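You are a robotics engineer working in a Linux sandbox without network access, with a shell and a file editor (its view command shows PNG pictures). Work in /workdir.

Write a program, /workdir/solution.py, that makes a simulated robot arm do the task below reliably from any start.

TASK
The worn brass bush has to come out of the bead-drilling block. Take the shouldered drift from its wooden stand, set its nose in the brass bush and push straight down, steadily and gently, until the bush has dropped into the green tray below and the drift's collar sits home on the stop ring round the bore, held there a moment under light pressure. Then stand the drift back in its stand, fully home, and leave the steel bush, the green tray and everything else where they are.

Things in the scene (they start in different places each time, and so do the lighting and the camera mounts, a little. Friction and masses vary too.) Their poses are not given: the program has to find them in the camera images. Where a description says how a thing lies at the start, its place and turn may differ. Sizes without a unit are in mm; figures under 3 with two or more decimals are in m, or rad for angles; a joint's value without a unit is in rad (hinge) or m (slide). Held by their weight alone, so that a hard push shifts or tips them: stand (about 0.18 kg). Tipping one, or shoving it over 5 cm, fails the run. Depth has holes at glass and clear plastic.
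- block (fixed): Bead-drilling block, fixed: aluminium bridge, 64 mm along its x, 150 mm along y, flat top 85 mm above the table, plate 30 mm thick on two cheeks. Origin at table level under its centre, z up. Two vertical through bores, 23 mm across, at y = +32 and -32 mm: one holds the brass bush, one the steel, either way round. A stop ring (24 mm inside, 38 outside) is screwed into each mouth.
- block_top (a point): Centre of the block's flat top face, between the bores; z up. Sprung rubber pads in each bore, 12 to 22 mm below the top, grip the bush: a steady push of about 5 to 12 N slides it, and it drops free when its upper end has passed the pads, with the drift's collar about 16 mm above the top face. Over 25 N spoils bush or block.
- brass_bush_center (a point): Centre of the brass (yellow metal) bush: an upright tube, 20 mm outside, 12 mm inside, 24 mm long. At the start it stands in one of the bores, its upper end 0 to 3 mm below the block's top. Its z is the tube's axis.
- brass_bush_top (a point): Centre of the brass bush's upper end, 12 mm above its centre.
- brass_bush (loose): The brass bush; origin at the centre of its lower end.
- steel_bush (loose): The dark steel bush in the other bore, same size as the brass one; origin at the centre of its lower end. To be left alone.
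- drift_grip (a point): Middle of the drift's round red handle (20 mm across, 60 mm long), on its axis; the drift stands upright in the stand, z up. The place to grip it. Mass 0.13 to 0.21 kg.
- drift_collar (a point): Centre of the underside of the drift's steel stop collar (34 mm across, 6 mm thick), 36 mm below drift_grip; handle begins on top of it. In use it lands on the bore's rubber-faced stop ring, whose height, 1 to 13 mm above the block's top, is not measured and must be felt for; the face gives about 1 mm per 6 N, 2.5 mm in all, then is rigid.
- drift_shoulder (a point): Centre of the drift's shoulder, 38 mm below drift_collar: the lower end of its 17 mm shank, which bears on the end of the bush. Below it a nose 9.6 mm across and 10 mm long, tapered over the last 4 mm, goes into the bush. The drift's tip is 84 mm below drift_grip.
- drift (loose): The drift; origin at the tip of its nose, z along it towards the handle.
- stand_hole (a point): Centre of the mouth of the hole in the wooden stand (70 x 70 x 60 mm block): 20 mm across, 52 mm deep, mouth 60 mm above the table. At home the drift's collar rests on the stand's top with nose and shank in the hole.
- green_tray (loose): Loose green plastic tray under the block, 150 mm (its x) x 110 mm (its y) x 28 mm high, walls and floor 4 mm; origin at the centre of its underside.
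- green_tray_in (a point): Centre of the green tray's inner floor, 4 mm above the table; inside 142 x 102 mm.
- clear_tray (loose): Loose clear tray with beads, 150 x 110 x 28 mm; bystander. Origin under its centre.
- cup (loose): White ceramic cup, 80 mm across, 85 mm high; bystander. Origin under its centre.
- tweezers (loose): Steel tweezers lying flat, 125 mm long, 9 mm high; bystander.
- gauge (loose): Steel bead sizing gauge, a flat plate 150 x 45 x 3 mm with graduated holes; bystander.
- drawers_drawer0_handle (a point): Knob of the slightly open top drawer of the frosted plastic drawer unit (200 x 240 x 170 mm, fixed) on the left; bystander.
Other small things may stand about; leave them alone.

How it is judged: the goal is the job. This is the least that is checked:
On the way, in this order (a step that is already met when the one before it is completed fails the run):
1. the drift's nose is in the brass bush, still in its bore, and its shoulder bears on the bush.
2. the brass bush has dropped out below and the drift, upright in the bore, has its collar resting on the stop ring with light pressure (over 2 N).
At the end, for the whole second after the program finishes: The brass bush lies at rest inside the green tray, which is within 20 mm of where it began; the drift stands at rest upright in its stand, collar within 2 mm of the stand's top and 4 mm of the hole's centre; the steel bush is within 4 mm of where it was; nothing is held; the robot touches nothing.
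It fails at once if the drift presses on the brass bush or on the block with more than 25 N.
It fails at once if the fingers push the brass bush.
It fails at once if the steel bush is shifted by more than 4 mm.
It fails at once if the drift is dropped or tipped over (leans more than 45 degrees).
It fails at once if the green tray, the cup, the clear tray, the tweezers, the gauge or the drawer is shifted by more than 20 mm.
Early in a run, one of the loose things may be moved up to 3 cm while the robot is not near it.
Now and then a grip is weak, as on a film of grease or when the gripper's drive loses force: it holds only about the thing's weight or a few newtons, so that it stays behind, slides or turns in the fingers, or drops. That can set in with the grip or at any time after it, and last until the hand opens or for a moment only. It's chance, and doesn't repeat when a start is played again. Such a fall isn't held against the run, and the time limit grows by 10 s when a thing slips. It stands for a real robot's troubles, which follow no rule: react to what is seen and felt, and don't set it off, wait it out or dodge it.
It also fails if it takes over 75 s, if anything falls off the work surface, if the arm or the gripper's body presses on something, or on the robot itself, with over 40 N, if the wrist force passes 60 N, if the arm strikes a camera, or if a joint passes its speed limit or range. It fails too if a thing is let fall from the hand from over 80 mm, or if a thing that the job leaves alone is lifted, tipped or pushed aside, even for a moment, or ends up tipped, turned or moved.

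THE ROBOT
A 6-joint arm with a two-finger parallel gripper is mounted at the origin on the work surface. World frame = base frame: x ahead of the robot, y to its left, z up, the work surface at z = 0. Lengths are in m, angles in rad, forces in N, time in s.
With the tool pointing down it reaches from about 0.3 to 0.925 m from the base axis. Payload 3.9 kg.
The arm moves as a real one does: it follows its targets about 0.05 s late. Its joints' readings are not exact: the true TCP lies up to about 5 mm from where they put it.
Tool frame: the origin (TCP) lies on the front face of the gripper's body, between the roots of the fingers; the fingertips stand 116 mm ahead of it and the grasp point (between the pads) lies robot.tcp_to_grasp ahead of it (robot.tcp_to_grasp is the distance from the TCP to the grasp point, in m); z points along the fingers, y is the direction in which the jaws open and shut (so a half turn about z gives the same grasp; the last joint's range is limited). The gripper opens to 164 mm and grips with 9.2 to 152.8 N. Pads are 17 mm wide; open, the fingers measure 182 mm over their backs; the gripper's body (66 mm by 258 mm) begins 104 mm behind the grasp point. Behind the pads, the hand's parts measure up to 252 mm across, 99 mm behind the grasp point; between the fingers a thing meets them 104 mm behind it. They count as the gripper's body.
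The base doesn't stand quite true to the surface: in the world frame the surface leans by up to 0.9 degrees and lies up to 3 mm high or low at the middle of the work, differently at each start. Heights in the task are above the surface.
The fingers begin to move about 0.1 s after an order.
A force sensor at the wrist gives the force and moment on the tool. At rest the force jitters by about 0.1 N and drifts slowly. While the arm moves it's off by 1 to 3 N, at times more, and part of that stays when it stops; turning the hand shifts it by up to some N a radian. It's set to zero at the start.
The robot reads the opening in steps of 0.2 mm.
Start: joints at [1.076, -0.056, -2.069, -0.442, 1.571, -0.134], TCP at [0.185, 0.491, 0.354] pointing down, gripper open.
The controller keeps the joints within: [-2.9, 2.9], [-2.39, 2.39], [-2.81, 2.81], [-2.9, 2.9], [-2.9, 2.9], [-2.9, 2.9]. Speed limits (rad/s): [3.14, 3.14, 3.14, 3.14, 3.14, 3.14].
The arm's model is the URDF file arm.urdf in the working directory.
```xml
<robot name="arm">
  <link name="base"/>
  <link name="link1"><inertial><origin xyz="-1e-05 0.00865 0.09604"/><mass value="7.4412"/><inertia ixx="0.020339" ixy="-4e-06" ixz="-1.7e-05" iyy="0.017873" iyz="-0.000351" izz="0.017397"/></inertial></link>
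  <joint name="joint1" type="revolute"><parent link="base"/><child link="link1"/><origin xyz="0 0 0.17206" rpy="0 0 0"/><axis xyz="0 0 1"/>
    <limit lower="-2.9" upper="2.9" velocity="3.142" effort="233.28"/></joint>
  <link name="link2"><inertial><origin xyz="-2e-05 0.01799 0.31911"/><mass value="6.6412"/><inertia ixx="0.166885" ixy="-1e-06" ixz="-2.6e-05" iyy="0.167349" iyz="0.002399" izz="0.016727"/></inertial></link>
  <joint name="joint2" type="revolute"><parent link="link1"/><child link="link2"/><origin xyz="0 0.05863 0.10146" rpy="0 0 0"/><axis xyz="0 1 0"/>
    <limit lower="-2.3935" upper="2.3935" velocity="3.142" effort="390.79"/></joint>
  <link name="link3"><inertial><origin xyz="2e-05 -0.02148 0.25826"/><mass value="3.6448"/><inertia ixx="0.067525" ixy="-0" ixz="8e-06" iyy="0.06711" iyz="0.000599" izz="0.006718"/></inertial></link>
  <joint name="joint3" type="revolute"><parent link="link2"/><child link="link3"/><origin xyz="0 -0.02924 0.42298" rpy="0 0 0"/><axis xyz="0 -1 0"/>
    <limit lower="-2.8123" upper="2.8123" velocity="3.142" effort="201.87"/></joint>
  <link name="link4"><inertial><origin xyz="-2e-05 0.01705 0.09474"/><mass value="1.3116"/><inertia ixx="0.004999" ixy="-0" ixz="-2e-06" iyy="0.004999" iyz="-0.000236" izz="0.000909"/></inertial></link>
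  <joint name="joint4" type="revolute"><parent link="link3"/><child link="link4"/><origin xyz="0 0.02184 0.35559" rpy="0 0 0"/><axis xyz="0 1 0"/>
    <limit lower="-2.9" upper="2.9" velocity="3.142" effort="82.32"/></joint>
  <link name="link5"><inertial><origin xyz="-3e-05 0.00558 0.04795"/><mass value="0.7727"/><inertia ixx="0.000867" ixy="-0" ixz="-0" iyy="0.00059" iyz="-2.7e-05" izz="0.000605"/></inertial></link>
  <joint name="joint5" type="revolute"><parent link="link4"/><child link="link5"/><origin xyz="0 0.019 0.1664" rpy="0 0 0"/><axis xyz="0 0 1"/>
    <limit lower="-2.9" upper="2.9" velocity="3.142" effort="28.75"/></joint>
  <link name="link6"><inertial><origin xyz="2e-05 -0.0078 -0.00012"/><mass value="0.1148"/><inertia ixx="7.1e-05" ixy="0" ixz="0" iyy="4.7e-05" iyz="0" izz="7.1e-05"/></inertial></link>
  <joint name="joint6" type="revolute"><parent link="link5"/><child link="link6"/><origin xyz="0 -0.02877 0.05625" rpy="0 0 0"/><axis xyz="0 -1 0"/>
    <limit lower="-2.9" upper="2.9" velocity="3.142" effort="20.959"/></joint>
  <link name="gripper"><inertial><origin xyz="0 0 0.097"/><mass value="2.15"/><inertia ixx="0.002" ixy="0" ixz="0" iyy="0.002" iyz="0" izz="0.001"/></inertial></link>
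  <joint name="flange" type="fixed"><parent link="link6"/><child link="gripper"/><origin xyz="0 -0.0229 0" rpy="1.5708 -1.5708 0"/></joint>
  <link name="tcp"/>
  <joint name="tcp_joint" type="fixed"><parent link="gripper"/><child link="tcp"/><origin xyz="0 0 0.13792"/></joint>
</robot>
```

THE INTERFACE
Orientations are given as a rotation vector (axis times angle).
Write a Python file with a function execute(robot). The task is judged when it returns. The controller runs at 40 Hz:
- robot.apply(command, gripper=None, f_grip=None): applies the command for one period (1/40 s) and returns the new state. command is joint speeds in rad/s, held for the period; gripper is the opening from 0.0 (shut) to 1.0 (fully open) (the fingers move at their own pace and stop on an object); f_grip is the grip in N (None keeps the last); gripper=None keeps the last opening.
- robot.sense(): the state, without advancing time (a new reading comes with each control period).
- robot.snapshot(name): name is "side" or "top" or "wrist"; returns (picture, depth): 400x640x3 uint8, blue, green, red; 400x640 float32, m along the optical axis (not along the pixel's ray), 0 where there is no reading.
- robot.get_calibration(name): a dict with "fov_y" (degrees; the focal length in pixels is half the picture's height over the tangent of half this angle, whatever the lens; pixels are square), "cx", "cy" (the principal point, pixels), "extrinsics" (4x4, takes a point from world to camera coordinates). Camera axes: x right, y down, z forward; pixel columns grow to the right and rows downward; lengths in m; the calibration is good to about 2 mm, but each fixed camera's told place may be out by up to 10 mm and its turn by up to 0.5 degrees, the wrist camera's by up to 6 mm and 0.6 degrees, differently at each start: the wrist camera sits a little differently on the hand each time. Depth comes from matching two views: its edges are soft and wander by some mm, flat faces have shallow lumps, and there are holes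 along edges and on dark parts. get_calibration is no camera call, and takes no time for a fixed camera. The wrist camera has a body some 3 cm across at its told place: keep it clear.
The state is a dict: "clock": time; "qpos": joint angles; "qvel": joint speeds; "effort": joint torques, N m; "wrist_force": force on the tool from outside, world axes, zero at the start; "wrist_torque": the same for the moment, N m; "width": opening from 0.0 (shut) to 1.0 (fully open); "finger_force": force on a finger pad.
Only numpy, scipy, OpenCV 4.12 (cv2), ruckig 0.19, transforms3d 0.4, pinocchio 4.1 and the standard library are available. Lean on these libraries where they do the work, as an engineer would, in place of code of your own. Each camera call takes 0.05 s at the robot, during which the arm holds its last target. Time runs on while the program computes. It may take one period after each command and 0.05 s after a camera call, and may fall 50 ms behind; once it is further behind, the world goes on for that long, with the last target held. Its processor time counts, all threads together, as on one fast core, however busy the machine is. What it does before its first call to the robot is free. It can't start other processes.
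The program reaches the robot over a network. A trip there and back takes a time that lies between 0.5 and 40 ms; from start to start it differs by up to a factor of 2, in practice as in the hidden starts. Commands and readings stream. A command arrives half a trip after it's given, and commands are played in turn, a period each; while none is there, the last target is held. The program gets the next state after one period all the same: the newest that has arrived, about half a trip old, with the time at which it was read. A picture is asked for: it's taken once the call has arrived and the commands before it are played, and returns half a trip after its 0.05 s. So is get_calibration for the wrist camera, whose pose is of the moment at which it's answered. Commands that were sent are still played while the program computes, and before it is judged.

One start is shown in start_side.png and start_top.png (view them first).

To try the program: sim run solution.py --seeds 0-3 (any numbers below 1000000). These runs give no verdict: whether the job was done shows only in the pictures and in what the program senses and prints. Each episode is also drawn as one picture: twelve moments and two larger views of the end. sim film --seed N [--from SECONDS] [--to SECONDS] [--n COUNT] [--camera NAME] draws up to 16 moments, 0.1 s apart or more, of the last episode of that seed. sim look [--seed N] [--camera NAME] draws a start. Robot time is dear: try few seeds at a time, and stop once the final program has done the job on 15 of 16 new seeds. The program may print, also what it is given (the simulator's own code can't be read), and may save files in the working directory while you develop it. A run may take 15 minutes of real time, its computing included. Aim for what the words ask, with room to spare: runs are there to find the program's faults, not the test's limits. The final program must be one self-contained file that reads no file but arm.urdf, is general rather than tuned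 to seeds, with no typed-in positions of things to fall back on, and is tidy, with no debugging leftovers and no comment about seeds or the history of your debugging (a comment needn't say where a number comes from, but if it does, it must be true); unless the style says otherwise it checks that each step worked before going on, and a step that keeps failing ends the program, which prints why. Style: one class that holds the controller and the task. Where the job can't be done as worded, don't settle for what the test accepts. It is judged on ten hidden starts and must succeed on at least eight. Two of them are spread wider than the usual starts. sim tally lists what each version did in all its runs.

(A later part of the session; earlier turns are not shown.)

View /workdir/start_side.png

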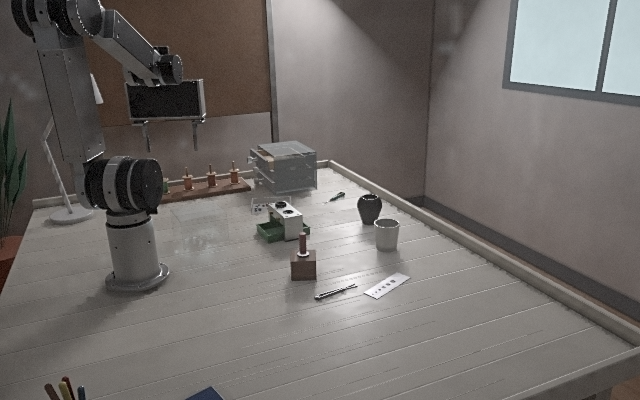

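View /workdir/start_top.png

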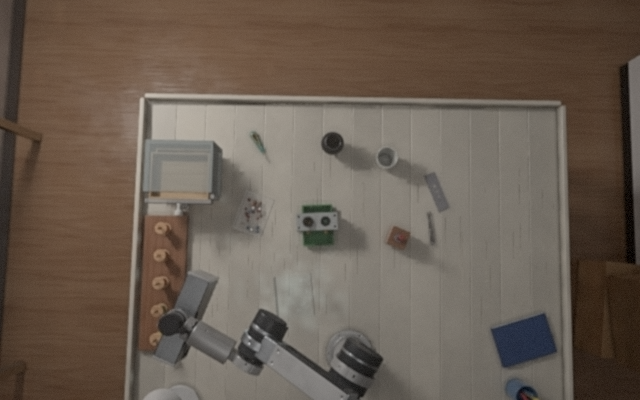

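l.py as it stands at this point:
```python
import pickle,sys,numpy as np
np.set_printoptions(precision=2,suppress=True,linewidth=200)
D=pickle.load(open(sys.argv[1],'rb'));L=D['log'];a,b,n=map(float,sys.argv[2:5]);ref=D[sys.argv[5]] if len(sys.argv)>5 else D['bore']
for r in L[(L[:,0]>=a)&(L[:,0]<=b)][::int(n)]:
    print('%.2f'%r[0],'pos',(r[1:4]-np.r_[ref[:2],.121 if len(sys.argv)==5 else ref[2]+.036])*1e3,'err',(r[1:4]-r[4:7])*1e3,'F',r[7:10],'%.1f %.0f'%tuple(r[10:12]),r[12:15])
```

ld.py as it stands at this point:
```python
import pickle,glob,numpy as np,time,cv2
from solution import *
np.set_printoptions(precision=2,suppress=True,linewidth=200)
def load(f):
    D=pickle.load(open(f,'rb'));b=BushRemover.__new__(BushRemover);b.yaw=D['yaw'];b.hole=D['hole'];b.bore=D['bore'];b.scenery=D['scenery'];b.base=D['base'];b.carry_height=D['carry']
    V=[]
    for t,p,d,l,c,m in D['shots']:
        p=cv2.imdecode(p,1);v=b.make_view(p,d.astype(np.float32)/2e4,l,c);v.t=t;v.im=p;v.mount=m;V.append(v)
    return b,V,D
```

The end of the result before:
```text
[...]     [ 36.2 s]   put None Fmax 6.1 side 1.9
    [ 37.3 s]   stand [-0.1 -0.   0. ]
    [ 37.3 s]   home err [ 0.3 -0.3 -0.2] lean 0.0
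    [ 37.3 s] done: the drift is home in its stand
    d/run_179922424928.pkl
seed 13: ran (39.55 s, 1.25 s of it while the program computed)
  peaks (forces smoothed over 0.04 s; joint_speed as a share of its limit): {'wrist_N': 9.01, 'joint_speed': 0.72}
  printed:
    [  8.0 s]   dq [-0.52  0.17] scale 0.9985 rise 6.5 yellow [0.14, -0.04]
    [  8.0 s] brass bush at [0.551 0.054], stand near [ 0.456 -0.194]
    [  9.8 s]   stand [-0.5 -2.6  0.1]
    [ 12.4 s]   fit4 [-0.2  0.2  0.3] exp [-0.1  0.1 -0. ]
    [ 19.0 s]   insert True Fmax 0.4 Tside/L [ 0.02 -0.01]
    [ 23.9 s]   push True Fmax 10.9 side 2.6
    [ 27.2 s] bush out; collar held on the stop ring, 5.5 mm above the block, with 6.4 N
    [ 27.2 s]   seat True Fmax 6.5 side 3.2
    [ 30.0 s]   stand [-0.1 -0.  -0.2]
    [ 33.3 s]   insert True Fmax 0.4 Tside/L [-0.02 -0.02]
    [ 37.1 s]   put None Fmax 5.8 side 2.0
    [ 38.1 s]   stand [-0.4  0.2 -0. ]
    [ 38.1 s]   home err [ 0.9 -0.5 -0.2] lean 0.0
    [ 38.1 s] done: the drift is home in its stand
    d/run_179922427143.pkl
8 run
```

```bash
cd /workdir; python3 l.py d/run_179922400833.pkl 25.3 27.3 3;  python3 l.py d/run_179922424635.pkl 30.3 31.5 3; python3 - <<'E'
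from ld import *
r=[]
for f in ('d/run_179922400648.pkl','d/run_179922400833.pkl','d/run_179922424635.pkl'):
    b,V,D=load(f);c=[v for v in V if v.t>25][:2];r.append(np.hstack([cv2.resize(v.im[90:290,190:420],None,fx=2,fy=2) for v in [V[3]]+c]))
cv2.imwrite('m.png',np.vstack(r))
E
```

View /workdir/m.png

View /workdir/pics/film_16_5.png

```text
25.31 pos [-0.44 -0.16  5.93] err [ 0.1  -0.03  0.42] F [-0.28 -0.11  0.03] 18.9 80 [-0.05 -0.04  0.  ]
25.38 pos [-0.46 -0.16  5.54] err [ 0.08 -0.03  0.41] F [-0.34  0.12  0.17] 18.9 80 [-0.03 -0.03 -0.01]
25.46 pos [-0.45 -0.16  5.21] err [ 0.09 -0.03  0.26] F [-0.36  0.23 -0.02] 18.9 80 [-0.04 -0.03 -0.01]
25.53 pos [-0.46 -0.17  5.02] err [ 0.08 -0.04  0.26] F [-0.47  0.13  0.14] 18.9 80 [-0.03 -0.03 -0.  ]
25.61 pos [-0.44 -0.14  4.86] err [ 0.1  -0.01  0.28] F [-0.51  0.27  0.28] 18.9 80 [-0.02 -0.02  0.01]
25.68 pos [-0.43 -0.17  4.67] err [ 0.11 -0.04  0.29] F [-0.23  0.27  0.41] 18.9 80 [-0.03 -0.03 -0.01]
25.76 pos [-0.43 -0.15  4.5 ] err [ 0.11 -0.02  0.31] F [-0.48  0.04  0.42] 18.9 80 [-0.03 -0.02 -0.  ]
25.83 pos [-0.45 -0.13  4.3 ] err [0.09 0.01 0.29] F [-0.55  0.07  0.26] 18.9 80 [-0.03 -0.02 -0.01]
25.91 pos [-0.45 -0.11  4.11] err [0.09 0.02 0.29] F [-0.53  0.19  0.26] 18.9 80 [-0.02 -0.01 -0.01]
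25.98 pos [-0.43 -0.09  3.99] err [0.11 0.05 0.35] F [-2.24 -0.98  3.89] 18.9 80 [-0.33  0.56  0.01]
26.06 pos [-0.36 -0.07  3.95] err [0.18 0.06 0.42] F [-5.1  -2.13  8.05] 18.9 80 [-0.68  1.31  0.02]
26.13 pos [-0.34 -0.08  3.96] err [0.2  0.05 0.43] F [-5.34 -2.28  8.73] 18.9 80 [-0.77  1.46  0.  ]
26.21 pos [-0.33 -0.06  3.96] err [0.2  0.08 0.42] F [-5.55 -2.28  8.83] 18.9 80 [-0.77  1.47  0.01]
26.28 pos [-0.34 -0.08  3.95] err [0.19 0.06 0.42] F [-5.44 -2.49  8.63] 18.9 80 [-0.77  1.47  0.02]
26.36 pos [-0.33 -0.06  3.97] err [0.21 0.07 0.43] F [-5.45 -2.24  8.65] 18.9 80 [-0.76  1.48  0.01]
26.43 pos [-0.34 -0.08  3.97] err [0.2  0.06 0.43] F [-5.51 -2.45  8.67] 18.9 80 [-0.76  1.47  0.02]
26.51 pos [-0.35 -0.07  3.95] err [0.19 0.06 0.42] F [-5.64 -2.43  8.78] 18.9 80 [-0.76  1.48  0.01]
26.58 pos [-0.34 -0.05  3.97] err [0.19 0.08 0.43] F [-5.49 -2.34  8.62] 18.9 80 [-0.77  1.48  0.01]
26.66 pos [-0.34 -0.07  3.96] err [0.2  0.07 0.43] F [-5.49 -2.46  8.75] 18.9 80 [-0.76  1.47  0.01]
26.73 pos [-0.34 -0.06  3.98] err [0.2  0.07 0.45] F [-5.41 -2.35  8.68] 18.9 80 [-0.77  1.48  0.  ]
26.81 pos [-0.34 -0.06  3.96] err [0.2  0.07 0.43] F [-5.54 -2.33  8.73] 18.9 80 [-0.76  1.48  0.01]
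26.88 pos [-0.33 -0.06  3.97] err [0.21 0.08 0.44] F [-5.58 -2.4   8.75] 18.9 80 [-0.76  1.47  0.01]
26.96 pos [-0.34 -0.05  3.96] err [0.2  0.09 0.43] F [-5.41 -2.33  8.69] 18.9 80 [-0.77  1.47  0.01]
27.10 pos [-0.35 -0.06  3.95] err [0.19 0.07 0.41] F [-5.56 -2.54  8.75] 18.9 80 [-0.76  1.46  0.01]
27.18 pos [-0.33 -0.05  3.96] err [0.2  0.08 0.03] F [-5.54 -2.44  8.77] 18.9 80 [-0.75  1.47  0.01]
27.25 pos [-0.47 -0.11  4.03] err [ 0.07  0.02 -1.65] F [0.55 0.56 1.41] 18.9 80 [ 0.1  -0.29 -0.01]
30.30 pos [0.15 0.03 6.46] err [0.12 0.03 0.34] F [-0.59  0.17 -0.01] 18.9 80 [0.04 0.   0.01]
30.38 pos [0.15 0.02 6.23] err [0.12 0.02 0.3 ] F [-0.49 -0.01  0.05] 18.9 80 [0.03 0.01 0.  ]
30.45 pos [0.16 0.04 6.05] err [0.13 0.04 0.31] F [-0.33  0.12  0.22] 18.9 80 [0.04 0.01 0.01]
30.52 pos [0.16 0.04 5.88] err [0.13 0.03 0.32] F [-0.12  0.33  0.22] 18.9 80 [0.02 0.01 0.  ]
30.60 pos [0.16 0.05 5.69] err [0.13 0.04 0.32] F [-0.02  0.47  0.17] 18.9 80 [ 0.04  0.   -0.  ]
30.68 pos [0.17 0.03 5.5 ] err [0.14 0.03 0.32] F [-0.16  0.32  0.28] 18.9 80 [ 0.03  0.02 -0.01]
30.75 pos [0.16 0.04 5.32] err [0.13 0.04 0.32] F [-0.14  0.39 -0.05] 18.9 80 [ 0.03 -0.01 -0.01]
30.82 pos [0.15 0.06 5.12] err [0.12 0.06 0.32] F [-0.58  0.19  1.01] 18.9 80 [-0.04  0.11  0.  ]
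30.90 pos [0.19 0.06 4.98] err [0.16 0.05 0.37] F [-0.83 -0.24  1.74] 18.9 80 [-0.13  0.26 -0.01]
30.98 pos [0.2  0.06 4.82] err [0.17 0.06 0.38] F [-1.3  -0.58  2.81] 18.9 80 [-0.18  0.38 -0.  ]
31.05 pos [0.23 0.07 4.69] err [0.2  0.07 0.39] F [-1.79 -0.74  3.59] 18.9 80 [-0.24  0.51 -0.01]
31.12 pos [0.25 0.07 4.57] err [0.22 0.07 0.39] F [-1.91 -0.67  4.23] 18.9 80 [-0.3  0.6  0. ]
31.20 pos [0.25 0.08 4.47] err [0.22 0.07 0.37] F [-2.42 -0.93  4.75] 18.9 80 [-0.33  0.66 -0.01]
31.27 pos [0.24 0.08 4.39] err [0.21 0.07 0.35] F [-2.55 -0.87  5.2 ] 18.9 80 [-0.35  0.71 -0.  ]
31.35 pos [0.26 0.08 4.33] err [0.23 0.08 0.34] F [-2.71 -1.08  5.61] 18.9 80 [-0.37  0.73 -0.01]
31.43 pos [0.27 0.09 4.29] err [0.24 0.08 0.32] F [-2.77 -1.17  5.63] 18.9 80 [-0.39  0.76 -0.02]
31.50 pos [0.27 0.09 4.29] err [0.24 0.08 0.31] F [-2.74 -0.99  5.85] 18.9 80 [-0.36  0.72 -0.01]
```

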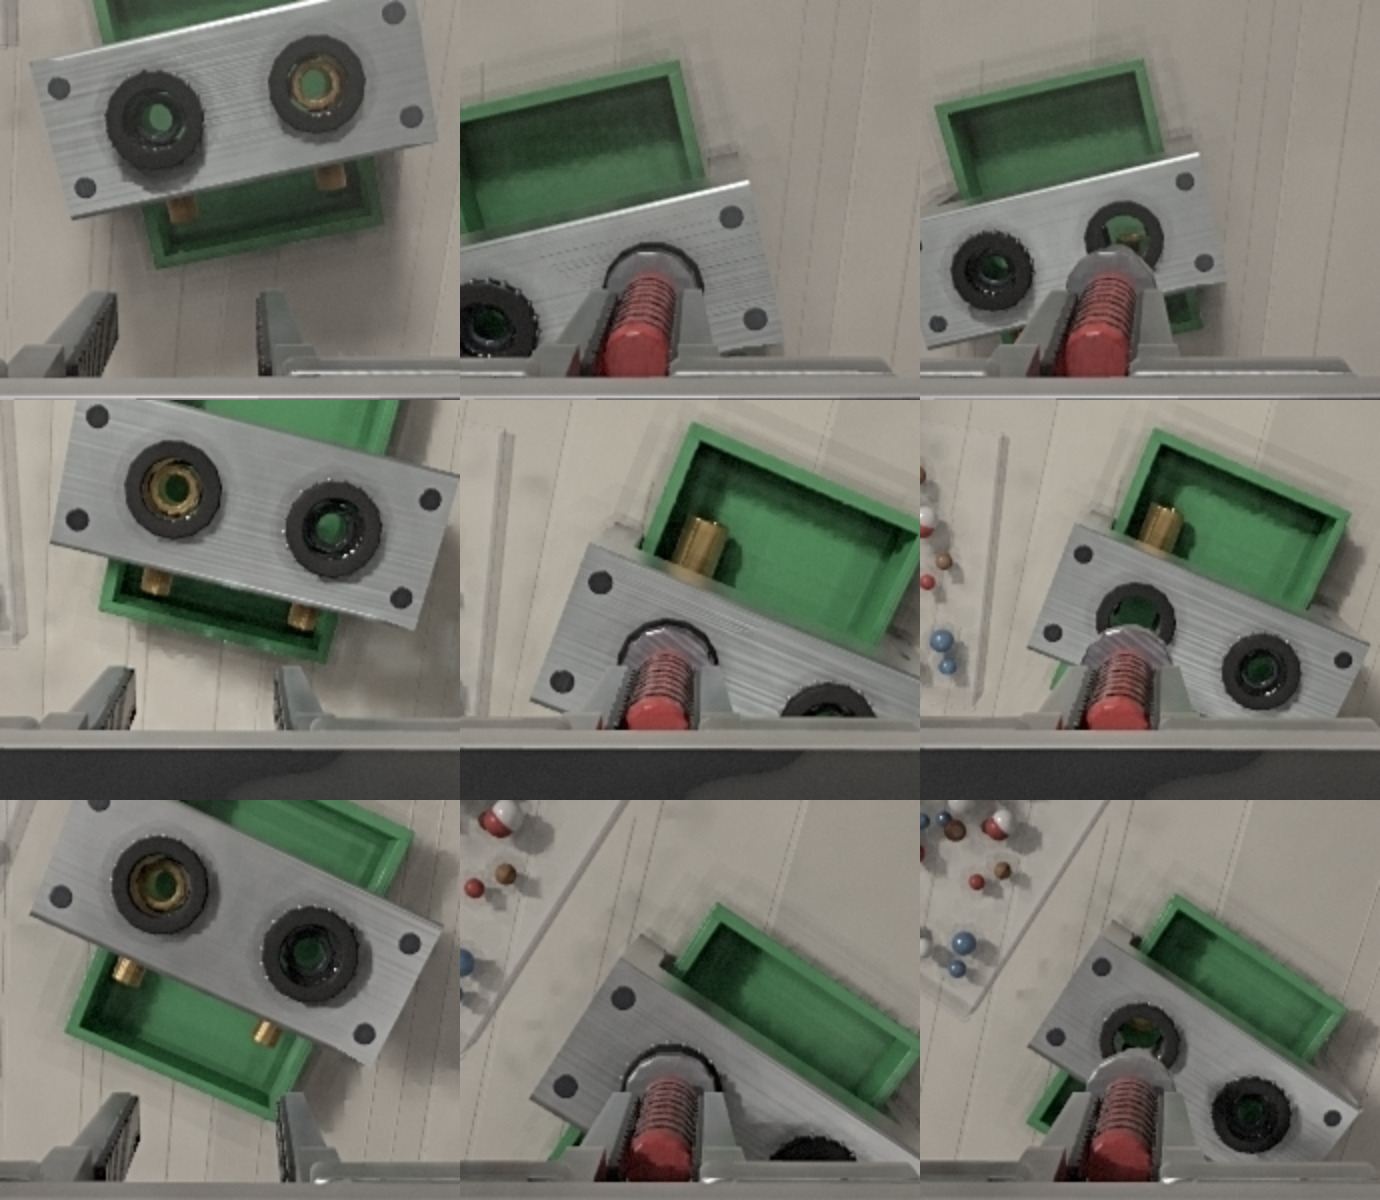

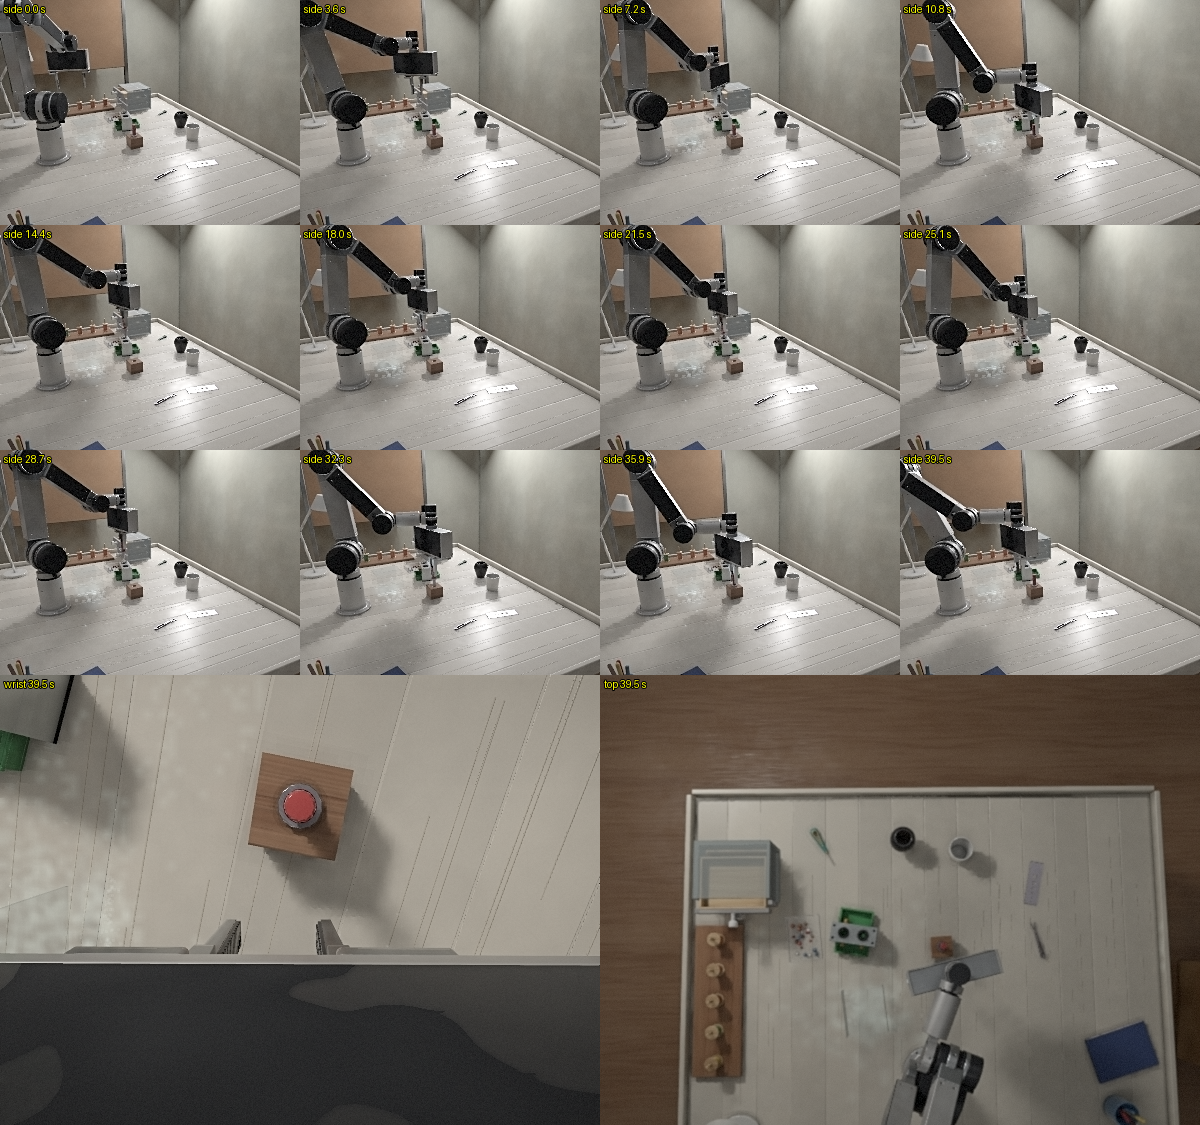

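```bash
cd /workdir; cat > inj.py <<'E'
class Dev(Dev):
    armed=None; used=False
    def carry(s,t):
        if not s.used and (s.bush_out==LATE):
            s.armed=(s.drift()[:2,3].copy(),np.linalg.norm(t[:2]-s.drift()[:2,3])*FRAC); s.used=True
        return super().carry(t)
    n=0
    def step(s,q,**g):
        if s.armed and np.linalg.norm(s.hand()[:2,3]-s.armed[0])>s.armed[1]: s.armed=None; s.n=16; s.say('  INJECT drop')
        if s.n:
            s.n-=1; g=dict(gripper=.0215/.164 if s.n else 0.0)
        super().step(q,**g)
    def spot_drift(s,v):
        d=super().spot_drift(v); s.say('  spot %s'%(None if d is None else (np.round(d[:3,3]*1e3,1),np.round(d[:3,2],2)),)); return d
    def plan_slanted_grip(s,d,v):
        h,y=super().plan_slanted_grip(d,v); s.say('  plan att %s yaw %.2f'%(np.round(s.attitude(h),2),y)); return h,y
E
mk(){ python3 - "$@" <<'E'
import sys
open('dev.py','w').write(open('solution.py').read()+open('hook.py').read().replace('#INJECT',sys.argv[2]+'\n'+open(sys.argv[1]).read()))
E
}; declare -f mk > mk.sh; rm d/run_*; mk inj.py "LATE=False;FRAC=0.15"; sim run dev.py --seeds 20-22
```

```text
seed 20: ran (20.51 s, 1.1 s of it while the program computed)
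  peaks (forces smoothed over 0.04 s; joint_speed as a share of its limit): {'wrist_N': 7.48, 'joint_speed': 0.71}
  printed:
    [  7.9 s]   dq [-0.46  0.21] scale 1.0034 rise 10.6 yellow [0.13, -0.04]
    [  7.9 s] brass bush at [0.636 0.08 ], stand near [ 0.593 -0.243]
    [  9.7 s]   spot (array([ 585.8, -239.2,   95.9]), array([ 0.,  0., -1.]))
    [ 10.4 s]   spot (array([ 585.8, -239.1,   96.1]), array([ 0.,  0., -1.]))
    [ 10.4 s]   stand [-7.1  4.9  0.2]
    [ 13.1 s]   fit4 [-0.6 -0.1  0.1] exp [-0.1 -0.  -0. ]
    [ 15.1 s]   INJECT drop
    [ 15.2 s]   WEAK True 35.7
    [ 15.6 s]   WEAK False 0.0
    [ 15.9 s] the drift has left the fingers
    [ 17.8 s]   spot (array([670.9, -71.8,  12.4]), array([-0.35, -0.93,  0.12]))
    [ 19.1 s]   spot (array([669.8, -72.2,  12.6]), array([-0.34, -0.93,  0.12]))
    [ 19.1 s]   stand [ 0.9 -1.2 -0.3]
    [ 19.1 s] the drift has toppled; taking it at a slant
    [ 19.1 s] stopped: the fallen drift lies where the hand cannot take it
    d/run_179922438064.pkl
seed 21: stopped at 95.01 s: out of time (95.01 s, 1.27 s of it while the program computed)
  peaks (forces smoothed over 0.04 s; joint_speed as a share of its limit): {'wrist_N': 9.65, 'joint_speed': 0.76}
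  printed:
    [  7.8 s]   dq [-0.54  0.2 ] scale 1.0018 rise 11.8 yellow [0.18, -0.06]
    [  7.8 s] brass bush at [0.619 0.028], stand near [ 0.53  -0.243]
    [  9.6 s]   spot (array([ 527.3, -243.5,   96. ]), array([ 0.,  0., -1.]))
    [  9.6 s]   stand [-2.9 -0.8  0.2]
    [ 12.3 s]   fit4 [-0.4  0.3  0.5] exp [-0.1  0.  -0. ]
    [ 14.3 s]   INJECT drop
    [ 14.4 s]   WEAK True 3.2
    [ 14.9 s]   WEAK False 0.0
    [ 15.2 s] the drift has left the fingers
    [ 17.0 s]   spot (array([ 671.9, -125.1,   12.5]), array([-0.96, -0.25,  0.12]))
    [ 18.4 s]   spot (array([ 669.9, -126.1,   12.8]), array([-0.96, -0.26,  0.11]))
    [ 19.1 s]   spot (array([ 669.6, -125.8,   12.8]), array([-0.96, -0.26,  0.11]))
    [ 19.1 s]   stand [0. 0. 0.]
    [ 19.1 s] the drift has toppled; taking it at a slant
    [ 19.1 s]   plan att [-2.88  0.64  0.  ] yaw 0.17
    [ 26.1 s]   fit4 [-2.9  3.5 60.1] exp [-2.3  3.3 60. ]
    [ 26.1 s] the grip has gone weak
    [ 30.3 s]   spot (array([ 669.9, -125.7,   12.8]), array([-0.96, -0.26,  0.11]))
    [ 30.3 s]   stand [0. 0. 0.]
    [ 30.3 s] the drift has toppled; taking it at a slant
    [ 30.3 s]   plan att [-2.87  0.63  0.  ] yaw 0.17
    [ 37.3 s]   fit4 [-2.5  3.8 60.5] exp [-2.3  3.2 60. ]
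    [ 39.8 s]   fit5 [-22.7  -6.3  60.7] exp [-2.5  3.8 60.5]
    [ 39.8 s] the drift slid 22.6 mm and turned 0.2 degrees in the fingers
    [ 39.8 s] putting the drift back for a new grip
    [ 52.1 s]   put None Fmax 4.9 side 2.2
    [ 54.5 s]   spot (array([ 671.8, -125.4,   12.5]), array([-0.96, -0.26,  0.11]))
    [ 55.5 s]   spot (array([ 671.7, -125.4,   12.9]), array([-0.96, -0.27,  0.11]))
    [ 55.5 s]   stand [0. 0. 0.]
    [ 55.5 s] the drift has toppled; taking it at a slant
    [ 55.5 s]   plan att [-2.86  0.63  0.  ] yaw 0.17
    [ 62.5 s]   fit4 [-2.4  3.8 60.5] exp [-2.3  3.2 60. ]
    [ 65.0 s]   fit5 [-19.1  -4.3  60.4] exp [-2.4  3.8 60.5]
    [ 65.0 s] the drift slid 18.6 mm and turned 0.1 degrees in the fingers
    [ 65.0 s] putting the drift back for a new grip
    [ 77.2 s]   put None Fmax 4.7 side 1.7
    [ 79.7 s]   spot (array([ 673.5, -125.1,   12.6]), array([-0.95, -0.28,  0.11]))
    [ 80.6 s]   spot (array([ 673.2, -125. ,   12.9]), array([-0.95, -0.28,  0.11]))
    [ 80.6 s]   stand [0. 0. 0.]
    [ 80.6 s] the drift has toppled; taking it at a slant
    [ 80.6 s]   plan att [-2.86  0.64  0.  ] yaw 0.17
    [ 87.6 s]   fit4 [-2.6  3.7 60.3] exp [-2.3  3.2 60. ]
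    [ 92.8 s]   stand [0. 0. 0.]
    d/run_179922448973.pkl
seed 22: ran (21.06 s, 1.47 s of it while the program computed)
  peaks (forces smoothed over 0.04 s; joint_speed as a share of its limit): {'wrist_N': 9.06, 'joint_speed': 0.75}
  printed:
    [  7.9 s]   dq [-0.48  0.23] scale 1.0028 rise 12.1 yellow [0.2, -0.07]
    [  7.9 s] brass bush at [0.462 0.147], stand near [ 0.418 -0.137]
    [  9.9 s]   spot (array([ 418. , -139.7,   96.2]), array([ 0.,  0., -1.]))
    [  9.9 s]   stand [-0.2 -2.7  0.3]
    [ 12.7 s]   fit4 [-0.1  0.3  1.2] exp [-0.2  0.1 -0. ]
    [ 14.7 s]   INJECT drop
    [ 14.9 s]   WEAK True 3.1
    [ 15.3 s]   WEAK False 0.0
    [ 15.7 s] the drift has left the fingers
    [ 17.5 s]   spot (array([327.5,  -2.9,  12.8]), array([0.97, 0.2 , 0.11]))
    [ 19.0 s]   spot (array([326.1,  -1.3,  13.3]), array([0.98, 0.18, 0.11]))
    [ 19.6 s]   spot (array([326. ,  -1.8,  13.1]), array([0.97, 0.19, 0.11]))
    [ 19.6 s]   stand [0. 0. 0.]
    [ 19.6 s] the drift has toppled; taking it at a slant
    [ 19.6 s] stopped: the fallen drift lies where the hand cannot take it
    d/run_179922438163.pkl
seed 20 drawn, picture: /workdir/pics/film_27_20.png
seed 21 drawn, picture: /workdir/pics/film_27_21.png
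seed 22 drawn, picture: /workdir/pics/film_27_22.png
3 run
```

```bash
cd /workdir; sim film --seed 21 --from 31 --to 41 --n 12 --camera side; python3 l.py d/run_179922448973.pkl 35 40 4 | cut -c1-150; cat > o5.py <<'E'
from ld import *
import sys
r=[]
for f in sorted(glob.glob('d/run_*')):
    b,V,D=load(f);r.append(np.hstack([v.im[:300] for v in (V[-2:] if len(V)<40 else [v for v in V if 30<v.t<40][:9:5])]))
cv2.imwrite('m.png',np.vstack(r))
E
python3 o5.py
```

View /workdir/m.png

View /workdir/pics/film_27_21.png

```text
picture: /workdir/pics/part_1_21.png
35.02 pos [  50.83 -153.82  -87.37] err [0.08 0.02 1.18] F [ 0.41 -0.29  0.02] 46.0 0 [ 0.42 -1.42 -0.  ]
35.12 pos [  50.86 -153.81  -88.85] err [0.1  0.03 1.2 ] F [ 0.01 -1.01 -0.3 ] 46.0 0 [ 0.42 -1.43 -0.01]
35.22 pos [  50.84 -153.85  -90.37] err [ 0.08 -0.02  1.18] F [ 0.22 -0.39 -0.19] 46.0 0 [ 0.41 -1.42 -0.01]
35.32 pos [  50.83 -153.83  -91.88] err [0.08 0.   1.17] F [ 0.2  -0.2  -0.21] 46.0 0 [ 0.41 -1.42  0.01]
35.42 pos [  50.84 -153.83  -93.36] err [0.09 0.   1.19] F [ 0.29 -0.24 -0.45] 46.0 0 [ 0.42 -1.42  0.  ]
35.52 pos [  50.85 -153.83  -94.87] err [0.09 0.01 1.18] F [ 0.11 -0.36  0.14] 46.0 0 [ 0.42 -1.43 -0.01]
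35.62 pos [  50.85 -153.82  -96.35] err [0.09 0.02 1.2 ] F [ 0.27 -0.42  0.07] 46.0 0 [ 0.41 -1.45 -0.  ]
35.72 pos [  50.85 -153.84  -97.87] err [ 0.09 -0.01  1.18] F [-0.04  0.09  0.13] 46.0 0 [ 0.41 -1.46  0.  ]
35.82 pos [  50.85 -153.82  -99.37] err [0.09 0.01 1.18] F [ 0.31 -0.37 -0.56] 46.0 0 [ 0.41 -1.43  0.01]
35.92 pos [  50.83 -153.82 -100.89] err [0.07 0.01 1.16] F [ 0.38 -0.27 -0.05] 46.0 0 [ 0.42 -1.43  0.03]
36.02 pos [  50.83 -153.83 -102.38] err [0.07 0.01 1.04] F [ 0.1  -0.61 -0.76] 46.0 0 [ 0.41 -1.42  0.01]
36.12 pos [  50.81 -153.83 -103.63] err [0.05 0.01 0.54] F [-0.14 -0.65 -0.58] 46.0 0 [ 0.41 -1.44  0.01]
36.22 pos [  50.8  -153.81 -104.16] err [0.04 0.03 0.14] F [ 0.01 -0.27 -0.22] 46.0 0 [ 0.42 -1.43  0.02]
36.32 pos [  50.83 -153.8  -104.17] err [0.07 0.03 0.12] F [ 0.21 -0.33 -0.06] 46.0 0 [ 0.41 -1.43  0.01]
36.42 pos [  50.82 -153.81 -104.17] err [0.06 0.03 0.13] F [ 0.14 -0.43 -0.06] 46.0 0 [ 0.42 -1.43  0.  ]
36.52 pos [  50.82 -153.83 -104.17] err [0.07 0.   0.12] F [ 0.14 -0.21  0.05] 46.0 0 [ 0.42 -1.43  0.01]
36.62 pos [  50.82 -153.84 -104.17] err [ 0.06 -0.    0.12] F [0.05 0.1  1.88] 46.0 0 [ 0.42 -1.44  0.  ]
36.72 pos [  50.82 -153.85 -104.16] err [ 0.06 -0.01  0.13] F [0.08 0.17 1.88] 42.8 0 [ 0.41 -1.44  0.01]
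36.82 pos [  50.82 -153.86 -104.17] err [ 0.06 -0.02  0.12] F [0.05 0.08 1.72] 29.9 0 [ 0.42 -1.44  0.01]
36.92 pos [  50.81 -153.91 -104.16] err [ 0.05 -0.07  0.14] F [-0.08 -0.27  1.74] 18.7 80 [ 0.4  -1.46  0.04]
37.30 pos [  50.81 -153.85 -104.17] err [ 0.05 -0.02  0.12] F [-0.21  0.05  2.15] 18.9 54 [ 0.43 -1.34 -0.03]
37.40 pos [  50.81 -153.87 -104.17] err [ 0.05 -0.03 -0.65] F [-0.24  0.18  2.17] 18.9 54 [ 0.44 -1.33 -0.04]
37.50 pos [  50.25 -153.76 -103.85] err [-0.51  0.08 -4.04] F [-0.05 -0.38 -0.64] 18.9 54 [ 0.49 -1.73  0.01]
37.60 pos [  49.49 -153.66  -99.49] err [-1.26  0.17 -7.33] F [ 0.26 -0.16 -1.35] 18.4 80 [ 0.54 -1.82 -0.03]
37.70 pos [  50.03 -153.87  -89.94] err [-0.72 -0.04 -8.67] F [ 0.25  0.63 -0.63] 18.4 80 [ 0.51 -1.77  0.01]
37.80 pos [  50.57 -154.07  -77.63] err [-0.18 -0.24 -8.33] F [-0.04  0.09 -0.11] 18.4 80 [ 0.5  -1.72 -0.01]
37.90 pos [  50.82 -154.23  -65.09] err [ 0.06 -0.4  -7.8 ] F [ 0.04 -0.74 -0.62] 18.4 80 [ 0.49 -1.69  0.01]
38.00 pos [  50.81 -154.33  -52.98] err [ 0.05 -0.49 -7.69] F [-0.3  -0.46  0.47] 18.4 80 [ 0.51 -1.7   0.01]
38.10 pos [  50.76 -154.43  -41.01] err [ 0.   -0.59 -7.71] F [ 0.01 -0.48 -0.84] 18.4 80 [ 0.5  -1.69 -0.01]
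38.20 pos [  50.73 -154.45  -29.04] err [-0.03 -0.62 -7.74] F [-0.41 -0.43 -0.95] 18.4 80 [ 0.49 -1.68 -0.  ]
38.30 pos [  50.74 -154.28  -17.05] err [-0.02 -0.45 -7.76] F [ 0.75 -0.43 -0.4 ] 18.4 80 [ 0.5 -1.7 -0. ]
38.40 pos [  50.77 -154.11   -5.07] err [ 0.01 -0.28 -7.78] F [0.14 0.37 0.51] 18.4 80 [ 0.51 -1.71  0.  ]
38.50 pos [  50.79 -153.96    6.93] err [ 0.03 -0.12 -7.78] F [-0.57 -0.39 -1.09] 18.4 80 [ 0.5  -1.71 -0.01]
38.60 pos [  50.8  -153.89   18.92] err [ 0.04 -0.05 -7.78] F [-0.33 -1.01 -1.06] 18.4 80 [ 0.5  -1.7  -0.02]
38.70 pos [  50.81 -153.86   30.94] err [ 0.05 -0.02 -7.77] F [ 0.13 -0.08 -0.14] 18.4 80 [ 0.5  -1.72 -0.01]
38.80 pos [  50.78 -153.85   42.92] err [ 0.02 -0.01 -7.79] F [ 0.34 -0.06 -0.45] 18.4 80 [ 0.51 -1.7  -0.  ]
38.90 pos [  50.76 -153.82   54.9 ] err [ 0.01  0.02 -7.77] F [-0.68 -0.84 -0.19] 18.4 80 [ 0.5  -1.7  -0.01]
39.00 pos [  50.79 -153.83   66.76] err [ 0.03  0.01 -6.76] F [-0.55  1.7  -0.42] 18.4 80 [ 0.51 -1.67  0.01]
39.10 pos [  50.89 -153.88   76.94] err [ 0.13 -0.04 -4.15] F [-0.2   0.77  0.45] 18.4 80 [ 0.49 -1.63 -0.  ]
39.20 pos [  50.93 -153.89   83.31] err [ 0.17 -0.05 -1.4 ] F [ 0.   -0.28  0.72] 18.4 80 [ 0.49 -1.64  0.  ]
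39.30 pos [  50.86 -153.85   85.77] err [ 0.11 -0.01  0.32] F [ 0.1  -0.21 -0.  ] 18.4 80 [ 0.49 -1.67 -0.  ]
39.40 pos [  50.75 -153.8    85.98] err [-0.    0.03  0.53] F [-0.12 -0.49 -0.6 ] 18.4 80 [ 0.51 -1.7  -0.02]
39.86 pos [  50.77 -153.82   86.  ] err [0.02 0.01 0.54] F [ 0.08 -0.45 -0.59] 18.4 80 [ 0.51 -1.71 -0.01]
39.96 pos [  50.76 -153.8    85.98] err [0.01 0.04 0.52] F [-0.04 -0.43 -0.48] 18.4 80 [ 0.51 -1.69 -0.01]
```

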